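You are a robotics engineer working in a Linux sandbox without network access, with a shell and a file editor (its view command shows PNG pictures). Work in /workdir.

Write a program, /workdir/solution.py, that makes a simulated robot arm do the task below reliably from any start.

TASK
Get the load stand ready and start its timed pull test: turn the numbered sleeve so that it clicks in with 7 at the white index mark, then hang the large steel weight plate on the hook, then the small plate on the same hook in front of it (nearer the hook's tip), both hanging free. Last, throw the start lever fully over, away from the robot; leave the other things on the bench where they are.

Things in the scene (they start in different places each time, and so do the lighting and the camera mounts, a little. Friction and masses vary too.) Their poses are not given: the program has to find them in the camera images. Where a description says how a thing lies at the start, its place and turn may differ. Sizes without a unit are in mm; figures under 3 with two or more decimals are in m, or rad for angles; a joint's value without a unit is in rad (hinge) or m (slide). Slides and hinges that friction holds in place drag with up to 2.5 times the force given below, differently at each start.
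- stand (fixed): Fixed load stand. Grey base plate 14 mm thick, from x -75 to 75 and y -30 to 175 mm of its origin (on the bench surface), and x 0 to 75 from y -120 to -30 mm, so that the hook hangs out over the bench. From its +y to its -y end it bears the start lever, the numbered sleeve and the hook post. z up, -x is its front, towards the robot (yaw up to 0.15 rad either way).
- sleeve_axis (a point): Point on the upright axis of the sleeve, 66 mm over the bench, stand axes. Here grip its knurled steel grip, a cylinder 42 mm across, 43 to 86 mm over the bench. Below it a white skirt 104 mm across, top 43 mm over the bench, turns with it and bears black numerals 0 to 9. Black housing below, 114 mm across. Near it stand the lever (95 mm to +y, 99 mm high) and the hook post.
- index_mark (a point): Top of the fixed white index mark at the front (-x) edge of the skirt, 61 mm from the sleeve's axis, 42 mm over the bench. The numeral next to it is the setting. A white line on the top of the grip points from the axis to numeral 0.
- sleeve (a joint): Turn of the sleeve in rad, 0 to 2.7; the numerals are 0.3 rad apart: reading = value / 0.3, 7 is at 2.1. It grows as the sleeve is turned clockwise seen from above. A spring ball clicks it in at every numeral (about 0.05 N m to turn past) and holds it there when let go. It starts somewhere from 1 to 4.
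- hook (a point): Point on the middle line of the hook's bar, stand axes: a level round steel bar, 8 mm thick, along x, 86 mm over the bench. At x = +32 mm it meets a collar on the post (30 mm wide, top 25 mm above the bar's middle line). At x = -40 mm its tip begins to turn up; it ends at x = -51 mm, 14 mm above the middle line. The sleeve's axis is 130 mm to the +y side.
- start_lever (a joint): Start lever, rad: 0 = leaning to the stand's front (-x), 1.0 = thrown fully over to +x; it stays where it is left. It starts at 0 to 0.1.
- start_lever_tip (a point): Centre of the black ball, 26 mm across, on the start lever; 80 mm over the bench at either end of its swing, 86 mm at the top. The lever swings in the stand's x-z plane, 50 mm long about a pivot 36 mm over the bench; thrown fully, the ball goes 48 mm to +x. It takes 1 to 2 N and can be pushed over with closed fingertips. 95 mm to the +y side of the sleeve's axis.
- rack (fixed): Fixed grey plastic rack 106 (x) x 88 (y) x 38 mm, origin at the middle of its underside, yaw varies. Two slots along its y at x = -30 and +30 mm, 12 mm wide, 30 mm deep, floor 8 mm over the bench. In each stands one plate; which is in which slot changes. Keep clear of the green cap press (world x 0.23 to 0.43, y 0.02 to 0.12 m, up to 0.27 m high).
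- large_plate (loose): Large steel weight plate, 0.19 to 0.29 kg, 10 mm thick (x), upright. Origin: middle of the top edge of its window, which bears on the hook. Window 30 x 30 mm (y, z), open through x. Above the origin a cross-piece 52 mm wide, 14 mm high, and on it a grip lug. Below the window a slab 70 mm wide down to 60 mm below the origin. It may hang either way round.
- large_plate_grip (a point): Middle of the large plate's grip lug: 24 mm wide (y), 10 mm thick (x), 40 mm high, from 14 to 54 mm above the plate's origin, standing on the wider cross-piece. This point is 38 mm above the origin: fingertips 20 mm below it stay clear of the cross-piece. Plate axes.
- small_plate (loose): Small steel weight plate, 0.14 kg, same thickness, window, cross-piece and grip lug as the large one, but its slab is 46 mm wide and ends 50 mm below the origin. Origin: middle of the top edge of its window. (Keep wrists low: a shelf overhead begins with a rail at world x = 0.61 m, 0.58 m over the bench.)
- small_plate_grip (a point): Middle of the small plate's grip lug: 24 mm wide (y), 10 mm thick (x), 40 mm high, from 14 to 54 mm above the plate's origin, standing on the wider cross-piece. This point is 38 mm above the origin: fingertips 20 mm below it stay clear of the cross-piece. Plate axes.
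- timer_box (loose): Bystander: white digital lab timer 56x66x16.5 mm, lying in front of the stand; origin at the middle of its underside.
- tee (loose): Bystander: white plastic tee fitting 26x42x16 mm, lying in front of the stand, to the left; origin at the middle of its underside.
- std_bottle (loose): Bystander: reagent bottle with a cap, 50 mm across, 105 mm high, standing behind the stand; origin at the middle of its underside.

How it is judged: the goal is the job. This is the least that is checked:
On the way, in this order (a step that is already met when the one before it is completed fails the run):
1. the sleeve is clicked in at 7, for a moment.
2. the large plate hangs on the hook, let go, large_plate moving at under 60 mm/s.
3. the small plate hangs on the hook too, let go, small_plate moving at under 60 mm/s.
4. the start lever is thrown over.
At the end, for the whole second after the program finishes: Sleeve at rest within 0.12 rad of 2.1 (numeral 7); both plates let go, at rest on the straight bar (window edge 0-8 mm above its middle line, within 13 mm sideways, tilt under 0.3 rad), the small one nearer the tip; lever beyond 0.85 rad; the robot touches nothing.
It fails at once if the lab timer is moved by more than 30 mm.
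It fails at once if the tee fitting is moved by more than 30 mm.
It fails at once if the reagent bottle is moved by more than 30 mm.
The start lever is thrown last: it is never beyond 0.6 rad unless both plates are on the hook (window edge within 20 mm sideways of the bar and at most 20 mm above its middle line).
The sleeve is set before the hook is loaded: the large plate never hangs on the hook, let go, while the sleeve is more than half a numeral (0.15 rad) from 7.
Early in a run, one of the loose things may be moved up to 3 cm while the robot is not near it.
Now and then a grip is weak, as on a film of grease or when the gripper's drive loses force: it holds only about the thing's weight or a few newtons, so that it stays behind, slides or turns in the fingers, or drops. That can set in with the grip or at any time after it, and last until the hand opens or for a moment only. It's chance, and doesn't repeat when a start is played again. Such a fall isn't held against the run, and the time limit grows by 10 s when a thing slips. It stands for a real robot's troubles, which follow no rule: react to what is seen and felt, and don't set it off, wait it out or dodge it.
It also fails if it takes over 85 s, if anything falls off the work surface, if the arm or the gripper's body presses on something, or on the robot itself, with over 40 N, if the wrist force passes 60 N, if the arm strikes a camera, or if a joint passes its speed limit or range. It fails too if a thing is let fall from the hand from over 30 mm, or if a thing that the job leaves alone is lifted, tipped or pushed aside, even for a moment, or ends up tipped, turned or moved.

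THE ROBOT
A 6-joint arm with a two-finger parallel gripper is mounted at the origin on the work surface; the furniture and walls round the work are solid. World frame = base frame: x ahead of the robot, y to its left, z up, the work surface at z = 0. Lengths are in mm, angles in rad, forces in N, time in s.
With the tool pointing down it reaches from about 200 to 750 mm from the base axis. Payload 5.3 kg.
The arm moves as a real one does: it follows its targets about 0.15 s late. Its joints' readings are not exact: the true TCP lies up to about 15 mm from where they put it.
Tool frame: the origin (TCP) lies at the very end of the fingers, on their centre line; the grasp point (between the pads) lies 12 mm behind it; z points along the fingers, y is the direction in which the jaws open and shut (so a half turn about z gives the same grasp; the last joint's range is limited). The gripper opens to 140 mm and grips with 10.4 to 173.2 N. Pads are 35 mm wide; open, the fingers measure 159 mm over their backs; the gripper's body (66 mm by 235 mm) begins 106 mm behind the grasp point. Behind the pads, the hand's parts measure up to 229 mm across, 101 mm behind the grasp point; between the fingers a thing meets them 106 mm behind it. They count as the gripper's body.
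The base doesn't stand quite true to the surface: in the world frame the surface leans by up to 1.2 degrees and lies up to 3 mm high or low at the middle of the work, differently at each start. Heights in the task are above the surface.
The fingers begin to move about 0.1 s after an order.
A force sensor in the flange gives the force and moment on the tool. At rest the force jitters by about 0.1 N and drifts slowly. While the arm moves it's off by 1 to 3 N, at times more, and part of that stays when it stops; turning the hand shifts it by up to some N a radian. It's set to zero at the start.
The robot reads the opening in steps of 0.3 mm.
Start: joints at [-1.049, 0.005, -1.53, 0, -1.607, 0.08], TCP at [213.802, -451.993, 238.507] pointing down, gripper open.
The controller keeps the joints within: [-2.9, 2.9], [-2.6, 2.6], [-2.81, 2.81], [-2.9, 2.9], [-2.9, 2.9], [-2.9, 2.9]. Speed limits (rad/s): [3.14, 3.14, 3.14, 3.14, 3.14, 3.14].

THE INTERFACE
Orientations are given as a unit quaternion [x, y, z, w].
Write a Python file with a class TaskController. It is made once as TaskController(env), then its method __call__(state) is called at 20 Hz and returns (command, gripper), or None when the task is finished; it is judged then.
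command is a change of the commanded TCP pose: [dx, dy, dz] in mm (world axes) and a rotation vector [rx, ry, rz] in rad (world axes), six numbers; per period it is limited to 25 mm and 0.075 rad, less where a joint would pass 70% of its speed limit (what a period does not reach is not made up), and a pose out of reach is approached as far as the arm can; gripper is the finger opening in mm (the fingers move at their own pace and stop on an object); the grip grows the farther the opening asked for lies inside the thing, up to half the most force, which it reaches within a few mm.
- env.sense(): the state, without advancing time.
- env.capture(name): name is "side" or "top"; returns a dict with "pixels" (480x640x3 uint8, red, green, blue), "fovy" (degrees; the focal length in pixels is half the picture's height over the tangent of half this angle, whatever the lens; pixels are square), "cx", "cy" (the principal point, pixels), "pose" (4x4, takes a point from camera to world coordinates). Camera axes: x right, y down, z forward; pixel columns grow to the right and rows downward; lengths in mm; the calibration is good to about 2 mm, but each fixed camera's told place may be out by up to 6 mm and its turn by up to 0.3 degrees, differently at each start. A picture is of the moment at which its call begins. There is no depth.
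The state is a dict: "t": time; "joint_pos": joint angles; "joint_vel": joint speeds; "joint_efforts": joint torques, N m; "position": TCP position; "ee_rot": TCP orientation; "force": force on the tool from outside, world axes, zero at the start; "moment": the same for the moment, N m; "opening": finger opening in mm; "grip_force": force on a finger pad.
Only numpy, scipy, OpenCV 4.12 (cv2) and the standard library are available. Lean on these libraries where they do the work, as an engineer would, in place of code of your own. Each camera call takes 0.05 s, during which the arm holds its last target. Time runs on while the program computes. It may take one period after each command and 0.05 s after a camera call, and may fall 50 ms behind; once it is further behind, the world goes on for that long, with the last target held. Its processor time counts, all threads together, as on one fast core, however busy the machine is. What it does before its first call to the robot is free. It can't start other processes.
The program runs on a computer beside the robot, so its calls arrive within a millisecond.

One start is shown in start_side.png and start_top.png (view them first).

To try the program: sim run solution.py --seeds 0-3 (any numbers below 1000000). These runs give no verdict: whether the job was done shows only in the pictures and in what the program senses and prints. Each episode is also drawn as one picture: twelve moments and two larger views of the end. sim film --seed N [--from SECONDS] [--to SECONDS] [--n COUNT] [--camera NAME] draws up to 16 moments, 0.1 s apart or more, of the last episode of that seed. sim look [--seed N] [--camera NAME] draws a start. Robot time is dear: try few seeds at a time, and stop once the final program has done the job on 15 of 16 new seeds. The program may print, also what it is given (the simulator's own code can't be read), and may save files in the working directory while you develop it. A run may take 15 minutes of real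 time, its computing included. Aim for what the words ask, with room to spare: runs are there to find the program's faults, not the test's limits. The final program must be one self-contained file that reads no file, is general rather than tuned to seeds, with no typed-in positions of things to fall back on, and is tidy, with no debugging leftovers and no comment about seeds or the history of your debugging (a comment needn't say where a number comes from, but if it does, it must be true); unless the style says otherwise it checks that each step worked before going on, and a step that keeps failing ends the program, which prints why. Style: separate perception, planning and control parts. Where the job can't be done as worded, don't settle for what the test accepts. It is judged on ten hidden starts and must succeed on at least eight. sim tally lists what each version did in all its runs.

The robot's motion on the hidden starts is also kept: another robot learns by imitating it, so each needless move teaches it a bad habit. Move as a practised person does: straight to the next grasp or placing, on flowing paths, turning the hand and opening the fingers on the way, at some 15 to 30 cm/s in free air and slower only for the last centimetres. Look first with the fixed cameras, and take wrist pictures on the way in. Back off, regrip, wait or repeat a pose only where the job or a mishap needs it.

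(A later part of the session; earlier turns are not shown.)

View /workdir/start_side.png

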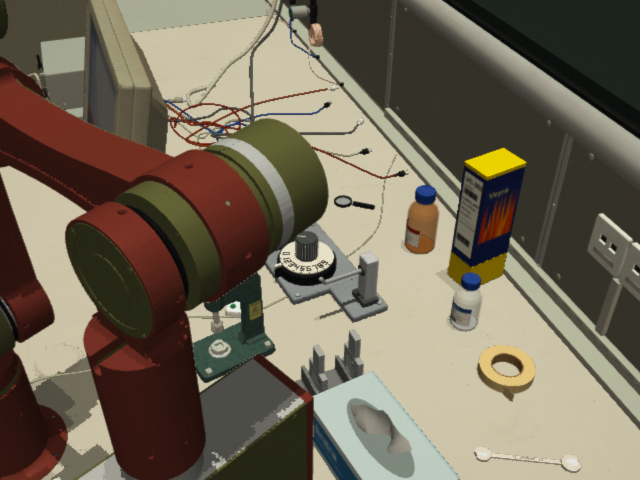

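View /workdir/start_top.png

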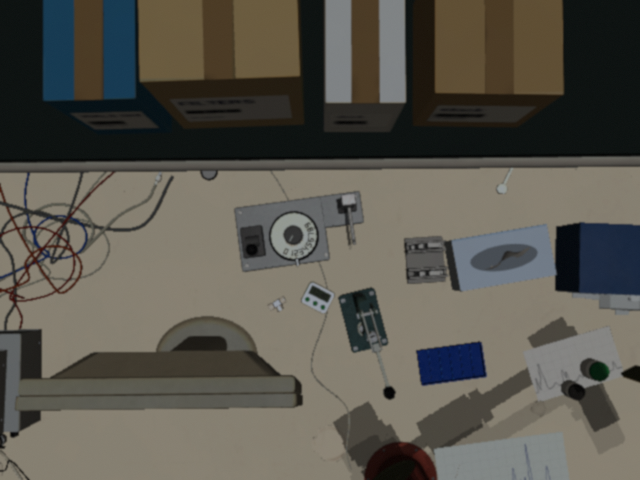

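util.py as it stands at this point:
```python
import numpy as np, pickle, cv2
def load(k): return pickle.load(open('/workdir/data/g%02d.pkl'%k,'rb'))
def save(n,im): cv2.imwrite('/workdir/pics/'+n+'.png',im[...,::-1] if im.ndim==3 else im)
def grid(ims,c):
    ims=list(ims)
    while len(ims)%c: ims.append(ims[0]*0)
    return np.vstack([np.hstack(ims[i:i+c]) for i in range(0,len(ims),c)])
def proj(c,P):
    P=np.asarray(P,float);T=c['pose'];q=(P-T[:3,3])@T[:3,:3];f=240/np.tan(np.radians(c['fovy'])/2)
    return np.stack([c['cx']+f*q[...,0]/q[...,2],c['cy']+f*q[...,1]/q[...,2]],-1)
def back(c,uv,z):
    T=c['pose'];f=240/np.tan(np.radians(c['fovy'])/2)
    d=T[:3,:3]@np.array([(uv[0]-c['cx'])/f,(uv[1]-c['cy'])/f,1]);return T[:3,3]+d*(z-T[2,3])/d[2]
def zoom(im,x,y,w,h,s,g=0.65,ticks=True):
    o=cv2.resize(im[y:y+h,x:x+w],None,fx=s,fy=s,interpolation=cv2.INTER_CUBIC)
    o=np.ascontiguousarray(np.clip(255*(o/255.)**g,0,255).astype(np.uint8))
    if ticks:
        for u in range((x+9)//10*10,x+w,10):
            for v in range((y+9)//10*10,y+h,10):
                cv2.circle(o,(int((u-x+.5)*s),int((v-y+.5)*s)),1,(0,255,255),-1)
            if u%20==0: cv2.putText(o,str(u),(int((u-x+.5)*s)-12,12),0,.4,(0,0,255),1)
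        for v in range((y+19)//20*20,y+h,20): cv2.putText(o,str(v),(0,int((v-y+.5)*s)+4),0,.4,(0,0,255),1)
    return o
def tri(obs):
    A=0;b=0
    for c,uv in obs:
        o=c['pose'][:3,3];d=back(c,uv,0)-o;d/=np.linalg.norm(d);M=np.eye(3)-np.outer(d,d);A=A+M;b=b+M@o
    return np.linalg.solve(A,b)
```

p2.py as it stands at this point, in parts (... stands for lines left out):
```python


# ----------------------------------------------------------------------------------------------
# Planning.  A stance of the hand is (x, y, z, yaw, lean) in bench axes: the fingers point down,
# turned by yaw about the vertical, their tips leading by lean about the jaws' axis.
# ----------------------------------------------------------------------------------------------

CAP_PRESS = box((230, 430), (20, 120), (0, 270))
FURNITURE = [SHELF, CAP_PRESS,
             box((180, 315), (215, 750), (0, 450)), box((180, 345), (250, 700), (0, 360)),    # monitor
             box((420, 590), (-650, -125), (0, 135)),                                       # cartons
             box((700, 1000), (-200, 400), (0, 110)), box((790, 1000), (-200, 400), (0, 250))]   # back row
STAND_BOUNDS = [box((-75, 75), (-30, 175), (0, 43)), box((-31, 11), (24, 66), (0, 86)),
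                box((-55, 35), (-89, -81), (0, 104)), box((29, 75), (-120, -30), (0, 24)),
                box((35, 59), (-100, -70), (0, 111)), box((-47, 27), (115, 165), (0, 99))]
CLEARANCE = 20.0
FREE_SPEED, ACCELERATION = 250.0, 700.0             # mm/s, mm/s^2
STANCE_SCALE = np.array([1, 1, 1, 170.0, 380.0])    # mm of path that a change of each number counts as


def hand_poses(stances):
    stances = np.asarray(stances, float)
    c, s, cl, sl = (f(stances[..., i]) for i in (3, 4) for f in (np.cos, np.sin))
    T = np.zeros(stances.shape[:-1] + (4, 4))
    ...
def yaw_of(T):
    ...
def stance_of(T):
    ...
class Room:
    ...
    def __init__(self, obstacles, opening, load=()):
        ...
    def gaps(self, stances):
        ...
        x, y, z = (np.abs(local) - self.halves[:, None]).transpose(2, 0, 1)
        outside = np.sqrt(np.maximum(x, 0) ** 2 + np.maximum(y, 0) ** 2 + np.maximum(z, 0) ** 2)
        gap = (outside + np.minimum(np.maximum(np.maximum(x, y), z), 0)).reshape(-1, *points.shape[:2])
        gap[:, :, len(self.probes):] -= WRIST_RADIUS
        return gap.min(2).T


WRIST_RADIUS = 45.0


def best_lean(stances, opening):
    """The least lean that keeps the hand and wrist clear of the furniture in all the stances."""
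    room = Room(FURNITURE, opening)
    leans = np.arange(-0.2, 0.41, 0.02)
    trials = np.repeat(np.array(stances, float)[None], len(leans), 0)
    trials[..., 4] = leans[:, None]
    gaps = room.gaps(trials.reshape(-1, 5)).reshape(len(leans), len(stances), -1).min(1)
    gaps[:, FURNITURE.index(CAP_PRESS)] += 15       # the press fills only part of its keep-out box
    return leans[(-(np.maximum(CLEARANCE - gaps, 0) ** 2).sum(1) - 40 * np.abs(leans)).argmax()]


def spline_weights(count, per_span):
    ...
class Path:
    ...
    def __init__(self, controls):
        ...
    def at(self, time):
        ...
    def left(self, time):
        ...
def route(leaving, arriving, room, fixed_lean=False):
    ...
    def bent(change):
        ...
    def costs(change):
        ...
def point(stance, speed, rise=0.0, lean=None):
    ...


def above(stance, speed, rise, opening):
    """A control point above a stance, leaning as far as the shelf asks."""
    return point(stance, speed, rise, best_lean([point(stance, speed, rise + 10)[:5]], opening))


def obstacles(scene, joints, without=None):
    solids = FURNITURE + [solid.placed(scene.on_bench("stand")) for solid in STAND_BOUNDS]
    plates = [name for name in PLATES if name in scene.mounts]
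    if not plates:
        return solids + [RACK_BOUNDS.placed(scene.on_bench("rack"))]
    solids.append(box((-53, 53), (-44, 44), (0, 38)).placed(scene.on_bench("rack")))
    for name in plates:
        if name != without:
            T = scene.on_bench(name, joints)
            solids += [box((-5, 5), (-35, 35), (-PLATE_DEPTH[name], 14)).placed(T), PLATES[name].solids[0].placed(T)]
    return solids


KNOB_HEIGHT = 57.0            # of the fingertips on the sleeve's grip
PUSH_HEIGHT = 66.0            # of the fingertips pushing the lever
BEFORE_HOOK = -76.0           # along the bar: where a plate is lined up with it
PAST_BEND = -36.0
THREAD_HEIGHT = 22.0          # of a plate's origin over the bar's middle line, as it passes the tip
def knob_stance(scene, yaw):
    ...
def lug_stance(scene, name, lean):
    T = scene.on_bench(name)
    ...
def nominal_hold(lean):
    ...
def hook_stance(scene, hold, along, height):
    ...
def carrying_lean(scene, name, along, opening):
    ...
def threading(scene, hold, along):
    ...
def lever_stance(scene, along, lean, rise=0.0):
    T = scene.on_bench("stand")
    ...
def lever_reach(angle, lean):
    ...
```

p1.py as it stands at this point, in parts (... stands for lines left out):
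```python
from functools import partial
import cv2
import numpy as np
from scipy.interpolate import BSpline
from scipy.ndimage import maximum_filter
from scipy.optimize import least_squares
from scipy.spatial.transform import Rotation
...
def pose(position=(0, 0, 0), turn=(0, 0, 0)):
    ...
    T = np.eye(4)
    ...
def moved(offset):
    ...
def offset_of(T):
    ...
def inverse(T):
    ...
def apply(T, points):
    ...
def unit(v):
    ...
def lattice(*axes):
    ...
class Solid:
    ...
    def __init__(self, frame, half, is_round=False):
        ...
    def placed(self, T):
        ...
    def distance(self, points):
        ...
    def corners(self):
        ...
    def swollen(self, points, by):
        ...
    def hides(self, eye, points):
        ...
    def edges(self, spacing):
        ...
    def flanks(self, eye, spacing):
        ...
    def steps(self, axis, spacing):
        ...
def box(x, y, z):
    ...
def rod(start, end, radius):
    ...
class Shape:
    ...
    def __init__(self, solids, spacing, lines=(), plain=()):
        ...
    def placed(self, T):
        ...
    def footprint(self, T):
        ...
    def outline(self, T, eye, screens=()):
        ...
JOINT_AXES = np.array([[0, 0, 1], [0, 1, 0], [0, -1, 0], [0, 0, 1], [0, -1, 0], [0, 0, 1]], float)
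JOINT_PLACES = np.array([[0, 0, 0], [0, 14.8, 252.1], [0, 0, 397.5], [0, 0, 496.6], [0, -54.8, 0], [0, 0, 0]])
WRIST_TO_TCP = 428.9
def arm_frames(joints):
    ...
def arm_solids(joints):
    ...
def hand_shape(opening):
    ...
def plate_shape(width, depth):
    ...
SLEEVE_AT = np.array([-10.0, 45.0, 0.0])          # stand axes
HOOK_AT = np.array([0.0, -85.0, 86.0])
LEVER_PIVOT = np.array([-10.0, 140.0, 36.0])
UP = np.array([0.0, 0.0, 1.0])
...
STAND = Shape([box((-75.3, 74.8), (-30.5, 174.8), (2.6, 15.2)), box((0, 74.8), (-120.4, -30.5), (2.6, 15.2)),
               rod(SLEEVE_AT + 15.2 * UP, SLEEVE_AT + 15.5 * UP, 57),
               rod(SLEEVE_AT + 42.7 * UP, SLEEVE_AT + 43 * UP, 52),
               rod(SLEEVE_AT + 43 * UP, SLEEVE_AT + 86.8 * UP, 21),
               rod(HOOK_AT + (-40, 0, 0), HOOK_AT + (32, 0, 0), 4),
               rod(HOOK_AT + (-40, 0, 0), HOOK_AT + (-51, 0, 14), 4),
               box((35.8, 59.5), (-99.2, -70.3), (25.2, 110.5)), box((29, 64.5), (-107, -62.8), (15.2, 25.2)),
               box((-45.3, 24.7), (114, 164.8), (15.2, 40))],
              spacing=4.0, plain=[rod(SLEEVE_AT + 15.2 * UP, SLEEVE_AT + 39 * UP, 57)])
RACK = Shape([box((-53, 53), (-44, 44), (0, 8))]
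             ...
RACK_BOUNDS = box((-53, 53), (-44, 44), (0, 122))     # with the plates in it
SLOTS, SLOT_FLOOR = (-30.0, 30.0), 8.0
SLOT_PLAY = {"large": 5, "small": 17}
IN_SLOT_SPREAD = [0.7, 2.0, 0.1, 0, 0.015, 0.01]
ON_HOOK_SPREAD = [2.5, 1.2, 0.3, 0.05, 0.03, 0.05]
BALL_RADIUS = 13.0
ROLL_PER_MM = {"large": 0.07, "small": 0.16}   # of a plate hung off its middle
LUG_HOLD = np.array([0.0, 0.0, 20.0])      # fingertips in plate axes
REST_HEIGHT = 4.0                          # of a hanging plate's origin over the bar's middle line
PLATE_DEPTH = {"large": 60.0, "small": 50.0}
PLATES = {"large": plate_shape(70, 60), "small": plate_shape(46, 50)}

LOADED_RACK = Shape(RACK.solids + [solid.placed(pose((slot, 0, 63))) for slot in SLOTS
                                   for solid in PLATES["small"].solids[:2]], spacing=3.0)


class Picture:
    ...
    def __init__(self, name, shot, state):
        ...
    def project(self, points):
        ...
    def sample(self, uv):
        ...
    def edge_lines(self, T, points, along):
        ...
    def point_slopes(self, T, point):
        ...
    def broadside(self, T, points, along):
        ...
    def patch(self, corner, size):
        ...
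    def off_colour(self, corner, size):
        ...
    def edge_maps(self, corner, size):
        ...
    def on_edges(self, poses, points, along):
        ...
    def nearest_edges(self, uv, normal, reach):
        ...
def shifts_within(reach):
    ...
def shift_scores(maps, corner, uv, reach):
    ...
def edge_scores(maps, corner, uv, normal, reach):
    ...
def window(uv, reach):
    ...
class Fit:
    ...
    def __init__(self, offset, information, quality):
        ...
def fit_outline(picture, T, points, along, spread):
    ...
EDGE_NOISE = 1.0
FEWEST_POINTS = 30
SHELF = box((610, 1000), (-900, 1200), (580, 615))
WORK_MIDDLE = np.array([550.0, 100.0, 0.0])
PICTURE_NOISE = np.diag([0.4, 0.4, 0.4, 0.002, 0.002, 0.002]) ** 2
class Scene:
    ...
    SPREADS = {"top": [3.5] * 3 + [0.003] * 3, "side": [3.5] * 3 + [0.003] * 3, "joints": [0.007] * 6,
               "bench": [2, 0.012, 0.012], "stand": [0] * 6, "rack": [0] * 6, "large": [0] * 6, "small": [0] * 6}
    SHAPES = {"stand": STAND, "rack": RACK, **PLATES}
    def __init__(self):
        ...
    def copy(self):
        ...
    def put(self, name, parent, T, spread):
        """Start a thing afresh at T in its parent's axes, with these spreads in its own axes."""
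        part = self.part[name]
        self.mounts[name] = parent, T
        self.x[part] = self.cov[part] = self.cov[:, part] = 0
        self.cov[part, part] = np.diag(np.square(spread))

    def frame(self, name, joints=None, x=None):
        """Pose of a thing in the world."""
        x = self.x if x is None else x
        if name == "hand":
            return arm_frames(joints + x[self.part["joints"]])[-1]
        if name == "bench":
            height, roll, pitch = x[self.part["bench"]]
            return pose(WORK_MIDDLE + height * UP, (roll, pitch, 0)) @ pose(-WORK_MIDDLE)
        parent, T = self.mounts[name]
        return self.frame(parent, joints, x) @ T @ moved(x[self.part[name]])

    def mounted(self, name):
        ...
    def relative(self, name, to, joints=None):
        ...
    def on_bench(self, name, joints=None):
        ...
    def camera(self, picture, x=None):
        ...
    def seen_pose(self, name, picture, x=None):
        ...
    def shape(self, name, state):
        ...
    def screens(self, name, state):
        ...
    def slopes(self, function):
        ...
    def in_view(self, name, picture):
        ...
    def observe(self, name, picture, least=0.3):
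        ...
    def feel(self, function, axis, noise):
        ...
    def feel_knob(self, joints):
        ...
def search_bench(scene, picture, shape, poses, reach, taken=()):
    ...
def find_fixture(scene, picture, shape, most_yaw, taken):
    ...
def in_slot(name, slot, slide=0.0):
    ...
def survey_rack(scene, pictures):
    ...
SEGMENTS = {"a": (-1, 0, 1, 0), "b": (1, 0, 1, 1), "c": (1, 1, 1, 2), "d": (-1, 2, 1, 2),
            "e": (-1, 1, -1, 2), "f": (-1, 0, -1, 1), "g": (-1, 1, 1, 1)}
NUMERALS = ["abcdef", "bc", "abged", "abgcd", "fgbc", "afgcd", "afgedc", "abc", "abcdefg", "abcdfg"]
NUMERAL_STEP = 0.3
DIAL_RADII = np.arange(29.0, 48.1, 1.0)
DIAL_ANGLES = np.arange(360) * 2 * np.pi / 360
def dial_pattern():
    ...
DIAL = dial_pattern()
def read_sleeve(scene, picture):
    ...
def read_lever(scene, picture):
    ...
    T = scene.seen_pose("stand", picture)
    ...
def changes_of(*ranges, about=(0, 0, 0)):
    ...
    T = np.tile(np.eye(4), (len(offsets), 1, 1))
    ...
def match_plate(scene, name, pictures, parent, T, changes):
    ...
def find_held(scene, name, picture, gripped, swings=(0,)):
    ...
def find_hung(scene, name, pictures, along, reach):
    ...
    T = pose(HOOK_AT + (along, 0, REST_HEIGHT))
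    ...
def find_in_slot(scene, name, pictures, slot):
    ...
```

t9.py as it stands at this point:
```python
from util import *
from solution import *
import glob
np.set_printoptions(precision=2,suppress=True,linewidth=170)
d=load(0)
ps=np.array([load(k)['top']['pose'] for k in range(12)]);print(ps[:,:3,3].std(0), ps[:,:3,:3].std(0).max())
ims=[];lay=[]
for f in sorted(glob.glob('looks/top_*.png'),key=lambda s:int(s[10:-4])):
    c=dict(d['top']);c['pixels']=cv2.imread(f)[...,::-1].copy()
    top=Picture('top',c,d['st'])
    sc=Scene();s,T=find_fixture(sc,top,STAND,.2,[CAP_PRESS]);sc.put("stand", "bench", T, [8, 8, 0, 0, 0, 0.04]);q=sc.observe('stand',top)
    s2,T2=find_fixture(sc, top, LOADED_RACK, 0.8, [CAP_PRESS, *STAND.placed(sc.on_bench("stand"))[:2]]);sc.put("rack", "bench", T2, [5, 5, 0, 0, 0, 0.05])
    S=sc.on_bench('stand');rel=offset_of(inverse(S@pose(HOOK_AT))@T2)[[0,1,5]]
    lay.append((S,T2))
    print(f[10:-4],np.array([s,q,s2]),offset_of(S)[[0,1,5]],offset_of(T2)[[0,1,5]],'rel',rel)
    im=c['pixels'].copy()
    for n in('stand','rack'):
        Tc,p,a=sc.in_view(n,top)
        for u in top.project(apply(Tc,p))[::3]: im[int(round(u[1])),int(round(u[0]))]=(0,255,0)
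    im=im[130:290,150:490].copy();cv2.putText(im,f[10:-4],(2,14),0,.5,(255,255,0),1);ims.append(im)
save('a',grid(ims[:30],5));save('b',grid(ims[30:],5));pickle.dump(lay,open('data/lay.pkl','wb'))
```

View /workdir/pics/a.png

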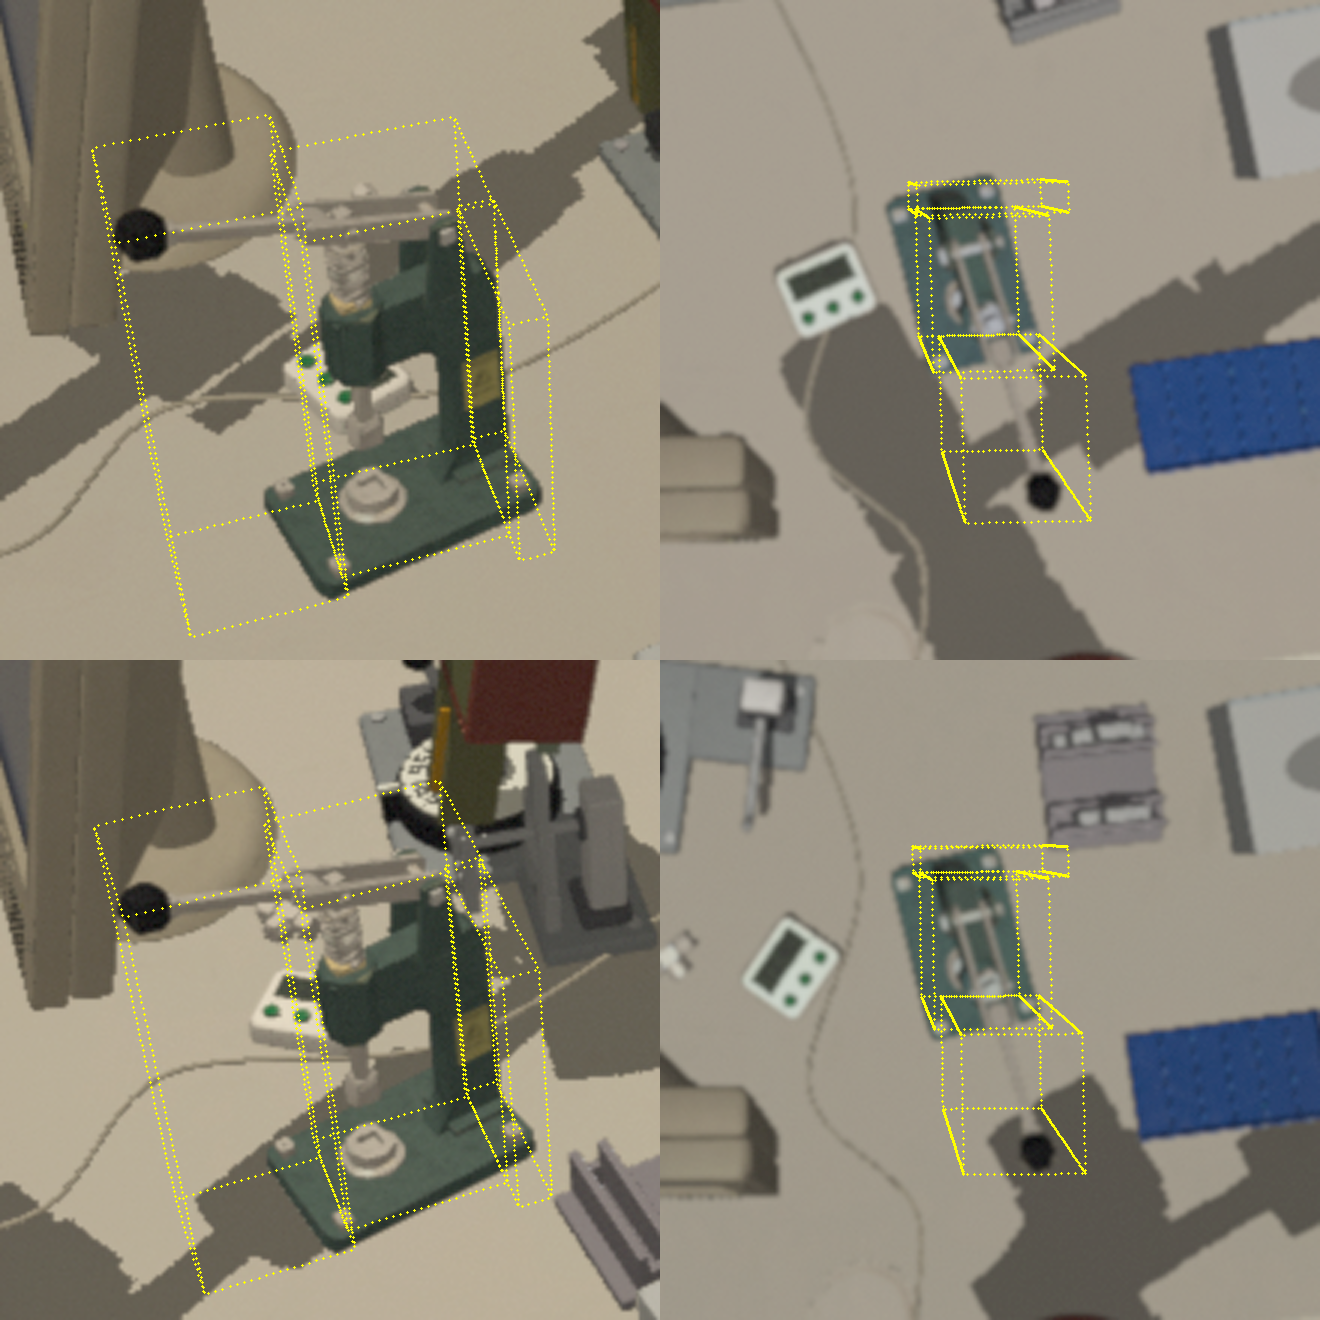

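```bash
cd /workdir && cp p2.py p2_old.py && cp p3.py p3_old.py && cp p1.py p1_old.py && python3 - <<'E'
s=open('p2.py').read()
def rep(a,b):
    global s
    assert s.count(a)==1,a
    s=s.replace(a,b)
rep('''CAP_PRESS = box((230, 430), (20, 120), (0, 270))
FURNITURE = [SHELF, CAP_PRESS,
''','''CAP_PRESS = [box(x, (20, 120), (0, top)) for x, top in (((230, 320), 270), ((320, 380), 240), ((380, 430), 215))]
FURNITURE = [SHELF, *CAP_PRESS,
''')
rep('''CLEARANCE = 20.0
''','''RACK_AREA = box((-200, 120), (-450, -85), (0, 122))     # stand axes: kept clear until the rack is known
CLEARANCE, WRIST_RADIUS = 20.0, 45.0
''')
rep('''WRIST_RADIUS = 45.0


''','')
rep('''    gaps[:, FURNITURE.index(CAP_PRESS)] += 15       # the press fills only part of its keep-out box
''','')
i=s.index('def obstacles(')
s=s[:i]+'''def plate_bounds(scene, name):
    T, half = scene.on_bench(name), PLATE_HALF_WIDTH[name]
    return [box((-5, 5), (-half, half), (-PLATE_DEPTH[name], 14)).placed(T), box((-5, 5), (-12, 12), (14, 54)).placed(T)]


def obstacles(scene):
    stand = scene.on_bench("stand")
    solids = FURNITURE + [solid.placed(stand) for solid in STAND_BOUNDS]
    if "rack" not in scene.mounts:
        return solids + [RACK_AREA.placed(stand)]
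    solids.append(box((-53, 53), (-44, 44), (0, 38)).placed(scene.on_bench("rack")))
    for name in PLATES:
        if scene.place(name) not in (None, "hand"):
            solids += plate_bounds(scene, name)
    return solids


def load_probes(name, hold):
    """Points (hand axes) along the lower edges of a held plate."""
    across = np.linspace(-1, 1, 9) * PLATE_HALF_WIDTH[name]
    return apply(hold, np.vstack([lattice((-5, 5), across, [-PLATE_DEPTH[name]]), lattice((-5, 5), across[::4], [-5])]))


KNOB_WIDTH, KNOB_OPEN = 42.0, 64.0
LUG_WIDTH, LUG_OPEN = 24.0, 44.0
KNOB_HEIGHT = 57.0                 # of the fingertips on the sleeve's grip
PUSH_HEIGHT = 66.0                 # of the fingertips pushing the lever
LINE_UPS = (-76.0, -70.0, -64.0)   # places before the tip to line a plate up with the bar, the roomiest first
AT_TIP = -55.0                     # a plate short of this place meets the tip with its face
LARGE_AT, PLATE_SPACING = 13.0, 35.0


def knob_stance(scene, yaw):
    return np.r_[apply(scene.on_bench("stand"), SLEEVE_AT + KNOB_HEIGHT * UP), yaw, 0.0]


def viewing_stance(scene):
    """Above the lever, where the arm hides the rack and the hook from neither camera."""
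    stance = lever_stance(scene, -50, 0.0, 85)
    return np.r_[stance[:4], best_lean([stance], LUG_OPEN)]


def lug_stance(scene, name, lean):
    T = scene.on_bench(name)
    return np.r_[apply(T, LUG_MIDDLE) + LUG_HOLD - LUG_MIDDLE, yaw_of(T), lean]


def nominal_hold(lean):
    """Pose of a plate in the axes of a hand that has gripped its lug at this lean."""
    return inverse(hand_poses(np.r_[LUG_HOLD, 0, lean]))


def hook_stance(scene, hold, along, height, aside=0.0):
    """The stance that puts a held plate upright on the hook's line."""
    return stance_of(scene.on_bench("stand") @ pose(HOOK_AT + (along, aside, height)) @ inverse(hold))


def place_on_bar(scene, name):
    """Where along the bar a plate is to hang; the pads must pass between the two."""
    if name == "large":
        return LARGE_AT
    behind = scene.mounted("large")[0, 3] if scene.place("large") == "stand" else LARGE_AT
    return np.clip(behind - PLATE_SPACING, -24, -18)


def carrying_lean(scene, name):
    """One lean of the hand that does for taking a plate and for hanging it."""
    grasp, hold = lug_stance(scene, name, 0.0), nominal_hold(0.0)
    return best_lean([grasp, grasp + np.r_[55 * UP, 0, 0], hook_stance(scene, hold, LINE_UPS[0], 27),
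                      hook_stance(scene, hold, place_on_bar(scene, name), 50)], LUG_OPEN)


def lowest_on_hook(along):
    """Height over the bar's middle line of the origin of a plate that rests on the hook there."""
    return np.interp(along, (-44.5, -33), (18, REST_HEIGHT))


def threading(scene, hold, start, along, aside=0.0):
    """Control points that take a plate from a place on the hook's line over the bend, and slantwise down
    until it must have met the bar.  The slant keeps the joints from reversing, which would jog the plate."""
    steps = np.array([(LINE_UPS[0], 27, 120), (-58, 26, 60), (-46, 22, 55),
                      (along - 13, 17, 55), (along - 3, REST_HEIGHT + 3, 24), (along + 3, REST_HEIGHT - 2, 18)])
    first = [np.interp(min(start, along - 13), steps[:, 0], column) for column in steps.T]
    return [point(hook_stance(scene, hold, x, z, aside), speed)
            for x, z, speed in (first, *steps[steps[:, 0] > first[0] + 3])]


def line_up(scene, name):
    """Where to line a plate up so that it passes the other one in the rack, and the room it then has."""
    others = [solid for other in PLATES if other != name and scene.place(other) == "rack"
              for solid in plate_bounds(scene, other)]
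    if not others:
        return LINE_UPS[0], CLEARANCE
    hold = nominal_hold(0.0)
    room = Room(others, LUG_WIDTH, [load_probes(name, hold)])
    gaps = [min(room.gaps(Path(threading(scene, hold, start, place_on_bar(scene, name))).stances[::4]).min(), 12)
            for start in LINE_UPS]
    return LINE_UPS[np.argmax(gaps)], max(gaps)


def lever_stance(scene, along, lean, rise=0.0):
    T = scene.on_bench("stand")
    return np.r_[apply(T, (*LEVER_PIVOT[:2] + (along, 0), PUSH_HEIGHT + rise)), yaw_of(T), lean]


def lever_reach(angle, lean):
    """Where along the lever's swing the fingertips are when their edge touches its ball."""
    x, z = 50 * np.sin(angle - 0.5), LEVER_PIVOT[2] + 50 * np.cos(angle - 0.5)
    return x - (BALL_RADIUS + 17.7 - (z - PUSH_HEIGHT) * np.sin(lean)) / np.cos(lean)
'''
open('p2.py','w').write(s)

s=open('p1.py').read()
rep('''LUG_HOLD = np.array([0.0, 0.0, 20.0])      # fingertips in plate axes
''','''LUG_MIDDLE = np.array([0.0, 0.0, 38.0])
LUG_HOLD = np.array([0.0, 0.0, 20.0])      # fingertips in plate axes
''')
rep('''PLATES = {''','''PLATE_HALF_WIDTH = {"large": 35.0, "small": 26.0}
PLATES = {''')
rep('''    def frame(self, name, joints=None''','''    def forget(self, name):
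        self.mounts.pop(name, None)

    def place(self, name):
        """What a thing is on or in, or None if that isn't known."""
        return self.mounts.get(name, [None])[0]

    def frame(self, name, joints=None''')
open('p1.py','w').write(s)
E
cat p1.py p2.py > pp.py
cat > t14.py <<'E'
import sys,time
from util import *
from pp import *
np.set_printoptions(precision=2,suppress=True,linewidth=220)
lay=pickle.load(open('data/lay.pkl','rb'));seeds=[13]+list(range(100,160))
ims=[]
for sd,(S,R) in zip(seeds,lay):
  if sd==117: continue
  S=S.copy();R=R.copy();dx=np.clip(S[0,3],498,660)-S[0,3];S[0,3]+=dx;R[0,3]=max(R[0,3]+dx,483)
  im=np.full((330,260,3),255,np.uint8);px=lambda P:np.c_[(330-P[:,1])*.55,(720-P[:,0])*.55].astype(np.int32)
  out=[]
  for order in (1,-1):
    sc=Scene();sc.put('stand','bench',S,np.zeros(6));sc.put('rack','bench',R,np.zeros(6))
    for n,sl in zip(PLATES,SLOTS[::order]): sc.put(n,'rack',in_slot(n,sl),np.zeros(6))
    for so in obstacles(sc)[1:]:
        cv2.polylines(im,[cv2.convexHull(px(so.corners()))],True,(170,170,170))
    for n in PLATES:
        t0=time.process_time();lean=carrying_lean(sc,n);g=lug_stance(sc,n,lean);hold=nominal_hold(lean);st,gap=line_up(sc,n)
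        sc.put(n,'hand',hold,np.zeros(6));al=place_on_bar(sc,n)
        room=Room(obstacles(sc),LUG_WIDTH,[load_probes(n,hold)])
        p=route([point(g,90),point(g,130,26),point(g,170,52)],threading(sc,hold,st,al),room,True);dt=time.process_time()-t0
        k=np.flatnonzero((p.lefts<p.lefts[0]-45)&(p.lefts>al+60+16));G=room.gaps(p.stances[k])
        out.append('%s l%5.2f u%3d g%3.0f T%.1f z%3.0f c%3.0f/%3.0f %3.0fms'%(n[0],lean,st,gap,p.duration,p.stances[:,2].max(),G[:,:len(FURNITURE)].min(),G[:,len(FURNITURE):].min(),dt*1e3))
        col={(1,'large'):(255,0,0),(1,'small'):(255,150,0),(-1,'large'):(0,0,255),(-1,'small'):(0,180,255)}[order,n]
        cv2.polylines(im,[px(p.stances[:,:3])],False,col)
        cv2.polylines(im,[np.c_[px(p.stances[:,:3])[:,0],360-p.stances[:,2]*.55].astype(np.int32)],False,col)
        sc.put(n,'stand',pose(HOOK_AT+(al,0,4)),np.zeros(6))
  print(sd,' | '.join(out));cv2.putText(im,str(sd),(2,14),0,.5,(0,0,0),1);ims.append(im)
save('a',grid(ims[:28],7));save('b',grid(ims[28:56],7))
E
python3 t14.py
```

View /workdir/pics/a.png

```text
13 l l 0.32 u-64 g  8 T3.6 z205 c 18/  3  65ms | s l 0.26 u-76 g 20 T2.4 z133 c 58/  6  33ms | l l 0.34 u-76 g 12 T3.0 z139 c 53/  8  37ms | s l 0.24 u-76 g 20 T2.5 z133 c 14/  6  28ms
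100 l l 0.04 u-76 g 12 T3.2 z140 c 24/  8  59ms | s l 0.06 u-76 g 20 T2.8 z133 c 25/  6  45ms | l l 0.08 u-76 g 12 T3.8 z215 c 29/  8  50ms | s l-0.00 u-76 g 20 T2.6 z133 c 30/  6  44ms
101 l l 0.20 u-76 g 12 T3.8 z212 c -1/  8  52ms | s l 0.12 u-76 g 20 T2.5 z133 c 21/  6  27ms | l l 0.20 u-76 g 12 T3.1 z142 c 24/  8  47ms | s l 0.12 u-76 g 20 T2.7 z133 c  4/  6  43ms
102 l l 0.12 u-76 g 12 T3.3 z139 c 30/  8  36ms | s l 0.08 u-76 g 20 T2.7 z133 c 30/  6  50ms | l l 0.12 u-76 g 12 T3.3 z142 c 42/  8  48ms | s l 0.04 u-76 g 20 T2.7 z133 c 29/  6  26ms
103 l l-0.00 u-76 g 12 T3.4 z139 c  9/  8  35ms | s l 0.02 u-76 g 20 T2.8 z133 c  9/  6  42ms | l l 0.02 u-76 g 12 T3.5 z166 c  9/  8  52ms | s l-0.00 u-76 g 20 T2.8 z133 c  9/  6  32ms
104 l l 0.12 u-76 g 12 T3.7 z139 c 33/  8  30ms | s l 0.08 u-76 g 20 T3.0 z133 c 31/  6  49ms | l l 0.14 u-76 g 12 T3.7 z140 c 43/  8  52ms | s l 0.04 u-76 g 20 T3.0 z133 c 34/  6  27ms
105 l l 0.06 u-76 g 12 T3.6 z140 c 20/  8  41ms | s l 0.04 u-76 g 20 T3.1 z133 c 22/  6  38ms | l l 0.06 u-76 g 12 T3.8 z140 c 20/  8  42ms | s l-0.00 u-76 g 20 T3.0 z133 c 24/  6  34ms
106 l l 0.12 u-76 g 12 T3.7 z140 c 36/  8  48ms | s l 0.22 u-76 g 20 T3.1 z133 c 26/  6  38ms | l l 0.22 u-76 g 12 T3.7 z140 c 24/  8  48ms | s l 0.08 u-76 g 20 T3.1 z133 c 26/  6  33ms
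107 l l 0.04 u-76 g 12 T3.8 z140 c 19/  8  37ms | s l 0.08 u-76 g 20 T3.3 z133 c 20/  6  45ms | l l 0.08 u-76 g 12 T3.9 z140 c 20/  8  60ms | s l-0.00 u-76 g 20 T3.2 z133 c 21/  6  34ms
108 l l 0.14 u-76 g 12 T3.4 z139 c 27/  8  37ms | s l 0.10 u-76 g 20 T2.8 z133 c 31/  6  52ms | l l 0.16 u-76 g 12 T3.4 z139 c 47/  8  54ms | s l 0.06 u-76 g 20 T2.8 z133 c 21/  6  33ms
109 l l 0.20 u-76 g 12 T3.8 z220 c -1/  8  51ms | s l 0.14 u-76 g 20 T2.5 z133 c 17/  6  28ms | l l 0.22 u-76 g 12 T3.1 z139 c 23/  8  38ms | s l 0.14 u-76 g 20 T2.7 z133 c -4/  6  50ms
110 l l-0.00 u-76 g 12 T4.0 z221 c -2/  7  52ms | s l-0.00 u-76 g 20 T3.5 z221 c -2/  6  53ms | l l-0.00 u-76 g 12 T4.0 z229 c -3/  5  52ms | s l-0.10 u-76 g 20 T2.9 z133 c -1/  6  53ms
111 l l 0.16 u-76 g 12 T4.1 z218 c  6/  8  61ms | s l 0.02 u-76 g 20 T3.1 z133 c 14/  6  40ms | l l 0.04 u-76 g 12 T3.7 z140 c 12/  8  53ms | s l 0.16 u-76 g 20 T3.3 z190 c  5/  6  58ms
112 l l 0.02 u-76 g 12 T3.3 z139 c 10/  8  62ms | s l-0.00 u-76 g 20 T3.1 z198 c 11/  6  53ms | l l 0.02 u-76 g 12 T3.9 z220 c 10/  8  52ms | s l-0.00 u-76 g 20 T2.7 z133 c 11/  6  49ms
113 l l 0.40 u-76 g 12 T3.4 z156 c 11/  8  56ms | s l 0.20 u-76 g 20 T2.4 z133 c 47/  6  29ms | l l 0.28 u-76 g 12 T3.1 z143 c 42/  8  56ms | s l 0.18 u-76 g 20 T2.6 z133 c 15/  6  30ms
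114 l l 0.32 u-76 g 12 T3.3 z139 c 75/  8  40ms | s l 0.26 u-76 g 20 T2.7 z133 c 30/  6  53ms | l l 0.32 u-76 g 12 T3.3 z161 c 41/  8  61ms | s l 0.24 u-76 g 20 T2.6 z133 c 71/  6  27ms
115 l l 0.12 u-76 g 12 T3.4 z140 c 44/  8  48ms | s l 0.14 u-76 g 20 T2.9 z133 c 25/  6  39ms | l l 0.16 u-76 g 12 T3.5 z163 c 29/  8  55ms | s l 0.04 u-76 g 20 T2.8 z133 c 38/  6  45ms
116 l l 0.30 u-76 g 12 T3.2 z141 c 32/  8  57ms | s l 0.22 u-76 g 20 T2.4 z133 c 70/  6  34ms | l l 0.30 u-76 g 12 T3.1 z144 c 87/  8  57ms | s l 0.22 u-76 g 20 T2.5 z133 c 38/  6  29ms
118 l l 0.10 u-76 g 12 T3.5 z140 c 30/  8  44ms | s l 0.06 u-76 g 20 T2.8 z133 c 27/  6  47ms | l l 0.12 u-76 g 12 T3.5 z139 c 38/  8  56ms | s l 0.02 u-76 g 20 T2.9 z133 c 26/  6  40ms
119 l l 0.24 u-70 g -4 T2.9 z139 c 38/  6  32ms | s l 0.16 u-76 g 20 T2.4 z133 c 59/  6  48ms | l l 0.24 u-76 g 12 T3.3 z180 c 71/  8  56ms | s l 0.16 u-76 g 20 T2.3 z133 c 43/  6  29ms
120 l l 0.30 u-70 g 12 T3.7 z171 c 18/  6  52ms | s l 0.24 u-76 g 20 T2.3 z133 c 55/  6  40ms | l l 0.32 u-76 g 12 T2.9 z139 c 49/  8  39ms | s l 0.22 u-76 g 20 T2.4 z137 c 13/  6  39ms
121 l l 0.20 u-76 g 12 T3.3 z139 c 24/  8  39ms | s l 0.14 u-76 g 20 T2.7 z133 c 66/  6  35ms | l l 0.24 u-76 g 12 T3.3 z140 c 57/  8  50ms | s l 0.14 u-76 g 20 T2.7 z133 c 18/  6  29ms
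122 l l 0.14 u-76 g 12 T3.6 z140 c 25/  8  49ms | s l 0.28 u-76 g 20 T3.0 z133 c 19/  6  48ms | l l 0.28 u-76 g 12 T3.6 z140 c 20/  8  61ms | s l 0.14 u-76 g 20 T3.0 z133 c 27/  6  38ms
123 l l 0.28 u-70 g 12 T3.2 z139 c 40/  8  49ms | s l 0.20 u-76 g 20 T2.5 z133 c 40/  6  27ms | l l 0.28 u-76 g 12 T3.1 z139 c 32/  8  31ms | s l 0.20 u-76 g 20 T2.5 z133 c 45/  6  27ms
124 l l 0.08 u-76 g 12 T3.3 z140 c  6/  8  53ms | s l 0.02 u-76 g 20 T2.6 z133 c 35/  6  38ms | l l 0.10 u-76 g 12 T3.2 z140 c 34/  8  47ms | s l-0.00 u-76 g 20 T2.7 z133 c 13/  6  27ms
125 l l 0.10 u-76 g 12 T3.4 z140 c 28/  8  42ms | s l 0.04 u-76 g 20 T2.7 z133 c 36/  6  45ms | l l 0.12 u-76 g 12 T3.4 z140 c 30/  8  48ms | s l 0.02 u-76 g 20 T2.8 z133 c 22/  6  39ms
126 l l 0.24 u-76 g 12 T3.3 z161 c 22/  8  50ms | s l 0.20 u-76 g 20 T2.4 z133 c 53/  6  28ms | l l 0.28 u-76 g 12 T3.1 z144 c 47/  8  54ms | s l 0.18 u-76 g 20 T2.6 z133 c 15/  6  27ms
127 l l 0.16 u-76 g 12 T3.6 z139 c 26/  8  31ms | s l 0.08 u-76 g 20 T3.0 z133 c 50/  6  42ms | l l 0.16 u-76 g 12 T3.7 z139 c 43/  8  36ms | s l 0.08 u-76 g 20 T3.0 z133 c 25/  6  26ms
128 l l 0.12 u-76 g 12 T3.5 z147 c 10/  8  48ms | s l 0.02 u-76 g 20 T2.8 z133 c 29/  6  43ms | l l 0.10 u-76 g 12 T3.4 z140 c 31/  8  50ms | s l 0.12 u-76 g 20 T2.9 z133 c  9/  6  26ms
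129 l l 0.14 u-76 g 12 T3.1 z143 c 47/  8  52ms | s l 0.12 u-76 g 20 T2.7 z133 c 32/  6  42ms | l l 0.14 u-76 g 12 T3.8 z215 c 36/  8  48ms | s l 0.06 u-76 g 20 T2.5 z133 c 55/  6  41ms
130 l l 0.10 u-76 g 12 T3.3 z143 c 27/  8  47ms | s l 0.04 u-76 g 20 T2.7 z133 c 32/  6  50ms | l l 0.12 u-76 g 12 T3.3 z148 c 41/  8  55ms | s l 0.02 u-76 g 20 T2.7 z133 c 24/  6  30ms
131 l l 0.28 u-76 g 12 T3.3 z140 c 61/  8  50ms | s l 0.22 u-76 g 20 T2.7 z133 c 26/  6  47ms | l l 0.28 u-76 g 12 T3.8 z210 c 45/  8  55ms | s l 0.20 u-76 g 20 T2.7 z133 c 70/  6  45ms
132 l l 0.18 u-76 g 12 T3.4 z140 c 58/  8  41ms | s l 0.16 u-76 g 20 T2.8 z133 c 26/  6  44ms | l l 0.18 u-76 g 12 T3.4 z140 c 30/  8  47ms | s l 0.10 u-76 g 20 T2.8 z133 c 53/  6  33ms
133 l l 0.08 u-76 g 12 T3.4 z139 c 10/  8  37ms | s l 0.02 u-76 g 20 T2.8 z133 c 47/  6  33ms | l l 0.10 u-76 g 12 T3.4 z139 c 40/  8  37ms | s l-0.00 u-76 g 20 T2.8 z133 c 16/  6  29ms
134 l l 0.14 u-76 g 12 T3.1 z142 c 19/  8  57ms | s l 0.08 u-76 g 20 T2.5 z133 c 58/  6  34ms | l l 0.16 u-76 g 12 T3.1 z141 c 51/  8  48ms | s l 0.06 u-76 g 20 T2.5 z133 c 22/  6  29ms
135 l l 0.26 u-76 g 12 T3.3 z165 c 30/  8  54ms | s l 0.18 u-76 g 20 T2.6 z133 c 58/  6  41ms | l l 0.26 u-76 g 12 T3.2 z139 c 76/  8  51ms | s l 0.18 u-76 g 20 T2.7 z133 c 33/  6  28ms
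136 l l 0.18 u-76 g 12 T3.3 z139 c 34/  8  38ms | s l 0.10 u-76 g 20 T2.7 z133 c 32/  6  51ms | l l 0.18 u-76 g 12 T3.3 z140 c 51/  8  58ms | s l 0.10 u-76 g 20 T2.6 z133 c 37/  6  26ms
137 l l 0.28 u-76 g 12 T3.4 z141 c 19/  8  57ms | s l 0.24 u-76 g 20 T2.4 z133 c 47/  6  28ms | l l 0.32 u-76 g 12 T3.1 z138 c 39/  8  44ms | s l 0.22 u-76 g 20 T2.6 z137 c 13/  6  34ms
138 l l-0.00 u-76 g 12 T3.8 z140 c 19/  8  56ms | s l-0.00 u-76 g 20 T3.2 z133 c 25/  6  41ms | l l 0.02 u-76 g 12 T3.8 z139 c 23/  8  63ms | s l-0.06 u-76 g 20 T3.2 z133 c 18/  6  48ms
139 l l 0.08 u-76 g 12 T3.3 z140 c 25/  8  65ms | s l 0.12 u-76 g 20 T2.9 z133 c 24/  6  48ms | l l 0.14 u-76 g 12 T3.9 z213 c 26/  8  50ms | s l-0.00 u-76 g 20 T2.7 z133 c 28/  6  57ms
140 l l 0.04 u-76 g 12 T3.6 z147 c  7/  8  60ms | s l-0.04 u-76 g 20 T2.9 z133 c 25/  6  48ms | l l 0.04 u-76 g 12 T3.5 z139 c 22/  8  62ms | s l-0.00 u-76 g 20 T3.0 z133 c  7/  6  55ms
141 l l 0.04 u-76 g 12 T3.5 z139 c 30/  8  46ms | s l 0.02 u-76 g 20 T2.9 z133 c 29/  6  49ms | l l 0.06 u-76 g 12 T3.5 z139 c 32/  8  51ms | s l-0.02 u-76 g 20 T2.9 z133 c 27/  6  37ms
142 l l 0.10 u-76 g 12 T3.6 z168 c 18/  8  53ms | s l 0.22 u-76 g 20 T3.4 z187 c 16/  6  52ms | l l 0.24 u-76 g 12 T4.3 z235 c 16/  8  54ms | s l 0.10 u-76 g 20 T3.0 z163 c 19/  6  50ms
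143 l l 0.18 u-76 g 12 T3.6 z169 c 14/  8  56ms | s l 0.12 u-76 g 20 T2.8 z133 c 38/  6  28ms | l l 0.22 u-76 g 12 T3.4 z139 c 33/  8  39ms | s l 0.12 u-76 g 20 T2.9 z133 c 18/  6  29ms
144 l l 0.36 u-76 g 12 T3.5 z159 c  7/  8  46ms | s l 0.10 u-76 g 20 T2.8 z133 c 46/  6  46ms | l l 0.18 u-76 g 12 T3.4 z140 c 42/  8  49ms | s l 0.36 u-76 g 20 T2.9 z137 c  4/  6  35ms
145 l l 0.08 u-76 g 12 T3.3 z139 c 25/  8  55ms | s l 0.08 u-76 g 20 T2.8 z133 c 25/  6  41ms | l l 0.08 u-76 g 12 T3.8 z213 c 27/  8  55ms | s l-0.00 u-76 g 20 T2.6 z133 c 31/  6  35ms
146 l l 0.02 u-76 g 12 T3.4 z139 c 13/  8  57ms | s l-0.00 u-76 g 20 T2.9 z171 c 15/  6  49ms | l l 0.02 u-76 g 12 T3.5 z170 c 12/  8  57ms | s l-0.04 u-76 g 20 T2.7 z133 c 15/  6  34ms
147 l l 0.22 u-76 g 12 T3.2 z143 c 63/  8  51ms | s l 0.14 u-76 g 20 T2.7 z133 c 25/  6  55ms | l l 0.22 u-76 g 12 T3.8 z215 c 55/  8  53ms | s l 0.14 u-76 g 20 T2.5 z133 c 70/  6  34ms
148 l l 0.20 u-76 g 12 T3.2 z140 c 53/  8  50ms | s l 0.12 u-76 g 20 T2.7 z133 c 25/  6  53ms | l l 0.20 u-76 g 12 T3.9 z219 c 54/  8  51ms | s l 0.12 u-76 g 20 T2.6 z133 c 59/  6  28ms
149 l l 0.16 u-76 g 12 T3.5 z139 c 28/  8  39ms | s l 0.10 u-76 g 20 T2.9 z133 c 52/  6  28ms | l l 0.18 u-76 g 12 T3.5 z139 c 43/  8  38ms | s l 0.10 u-76 g 20 T2.9 z133 c 25/  6  28ms
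150 l l 0.14 u-76 g 12 T3.4 z140 c 30/  8  58ms | s l 0.26 u-76 g 20 T3.0 z133 c 23/  6  50ms | l l 0.26 u-76 g 12 T3.9 z215 c 23/  8  62ms | s l 0.12 u-76 g 20 T2.7 z133 c 26/  6  41ms
151 l l 0.04 u-76 g 12 T3.5 z140 c 24/  8  43ms | s l 0.04 u-76 g 20 T2.9 z133 c 23/  6  58ms | l l 0.06 u-76 g 12 T3.5 z140 c 21/  8  56ms | s l-0.04 u-76 g 20 T2.8 z133 c 25/  6  34ms
152 l l 0.10 u-76 g 12 T3.3 z140 c 32/  8  54ms | s l 0.14 u-76 g 20 T2.8 z133 c 28/  6  55ms | l l 0.14 u-76 g 12 T3.8 z213 c 23/  8  61ms | s l 0.02 u-76 g 20 T2.7 z133 c 33/  6  54ms
153 l l 0.10 u-76 g 12 T3.2 z140 c 33/  8  50ms | s l 0.04 u-76 g 20 T2.6 z133 c 31/  6  53ms | l l 0.12 u-76 g 12 T3.2 z155 c 48/  8  57ms | s l 0.04 u-76 g 20 T2.6 z133 c 31/  6  28ms
154 l l 0.08 u-76 g 12 T3.6 z139 c 32/  8  38ms | s l 0.06 u-76 g 20 T3.0 z133 c 29/  6  40ms | l l 0.08 u-76 g 12 T3.7 z151 c 33/  8  59ms | s l-0.00 u-76 g 20 T2.9 z133 c 37/  6  36ms
155 l l 0.32 u-76 g 12 T3.3 z143 c 44/  8  55ms | s l 0.26 u-76 g 20 T2.6 z133 c 30/  6  55ms | l l 0.32 u-76 g 12 T3.2 z149 c 47/  8  57ms | s l 0.24 u-76 g 20 T2.6 z133 c 50/  6  29ms
156 l l-0.04 u-76 g 12 T4.0 z140 c 14/ -1  56ms | s l-0.00 u-76 g 20 T3.4 z133 c 16/  1  45ms | l l 0.02 u-76 g 12 T4.1 z144 c 13/  1  51ms | s l-0.06 u-76 g 20 T3.4 z133 c 16/  1  46ms
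157 l l 0.06 u-76 g 12 T3.5 z139 c 24/  8  38ms | s l 0.06 u-76 g 20 T3.0 z133 c 20/  6  45ms | l l 0.08 u-76 g 12 T4.0 z217 c 27/  8  55ms | s l-0.00 u-76 g 20 T2.9 z133 c 29/  6  34ms
158 l l 0.20 u-76 g 12 T3.4 z185 c  7/  8  57ms | s l-0.00 u-76 g 20 T2.4 z133 c 37/  6  54ms | l l 0.08 u-76 g 12 T3.4 z187 c 32/  8  55ms | s l 0.20 u-76 g 20 T2.7 z172 c  7/  6  51ms
159 l l-0.00 u-76 g 12 T3.3 z140 c  9/  8  54ms | s l 0.04 u-76 g 20 T2.8 z133 c  6/  6  50ms | l l 0.04 u-76 g 12 T3.8 z215 c  7/  8  54ms | s l-0.00 u-76 g 20 T2.7 z133 c  9/  6  46ms
```

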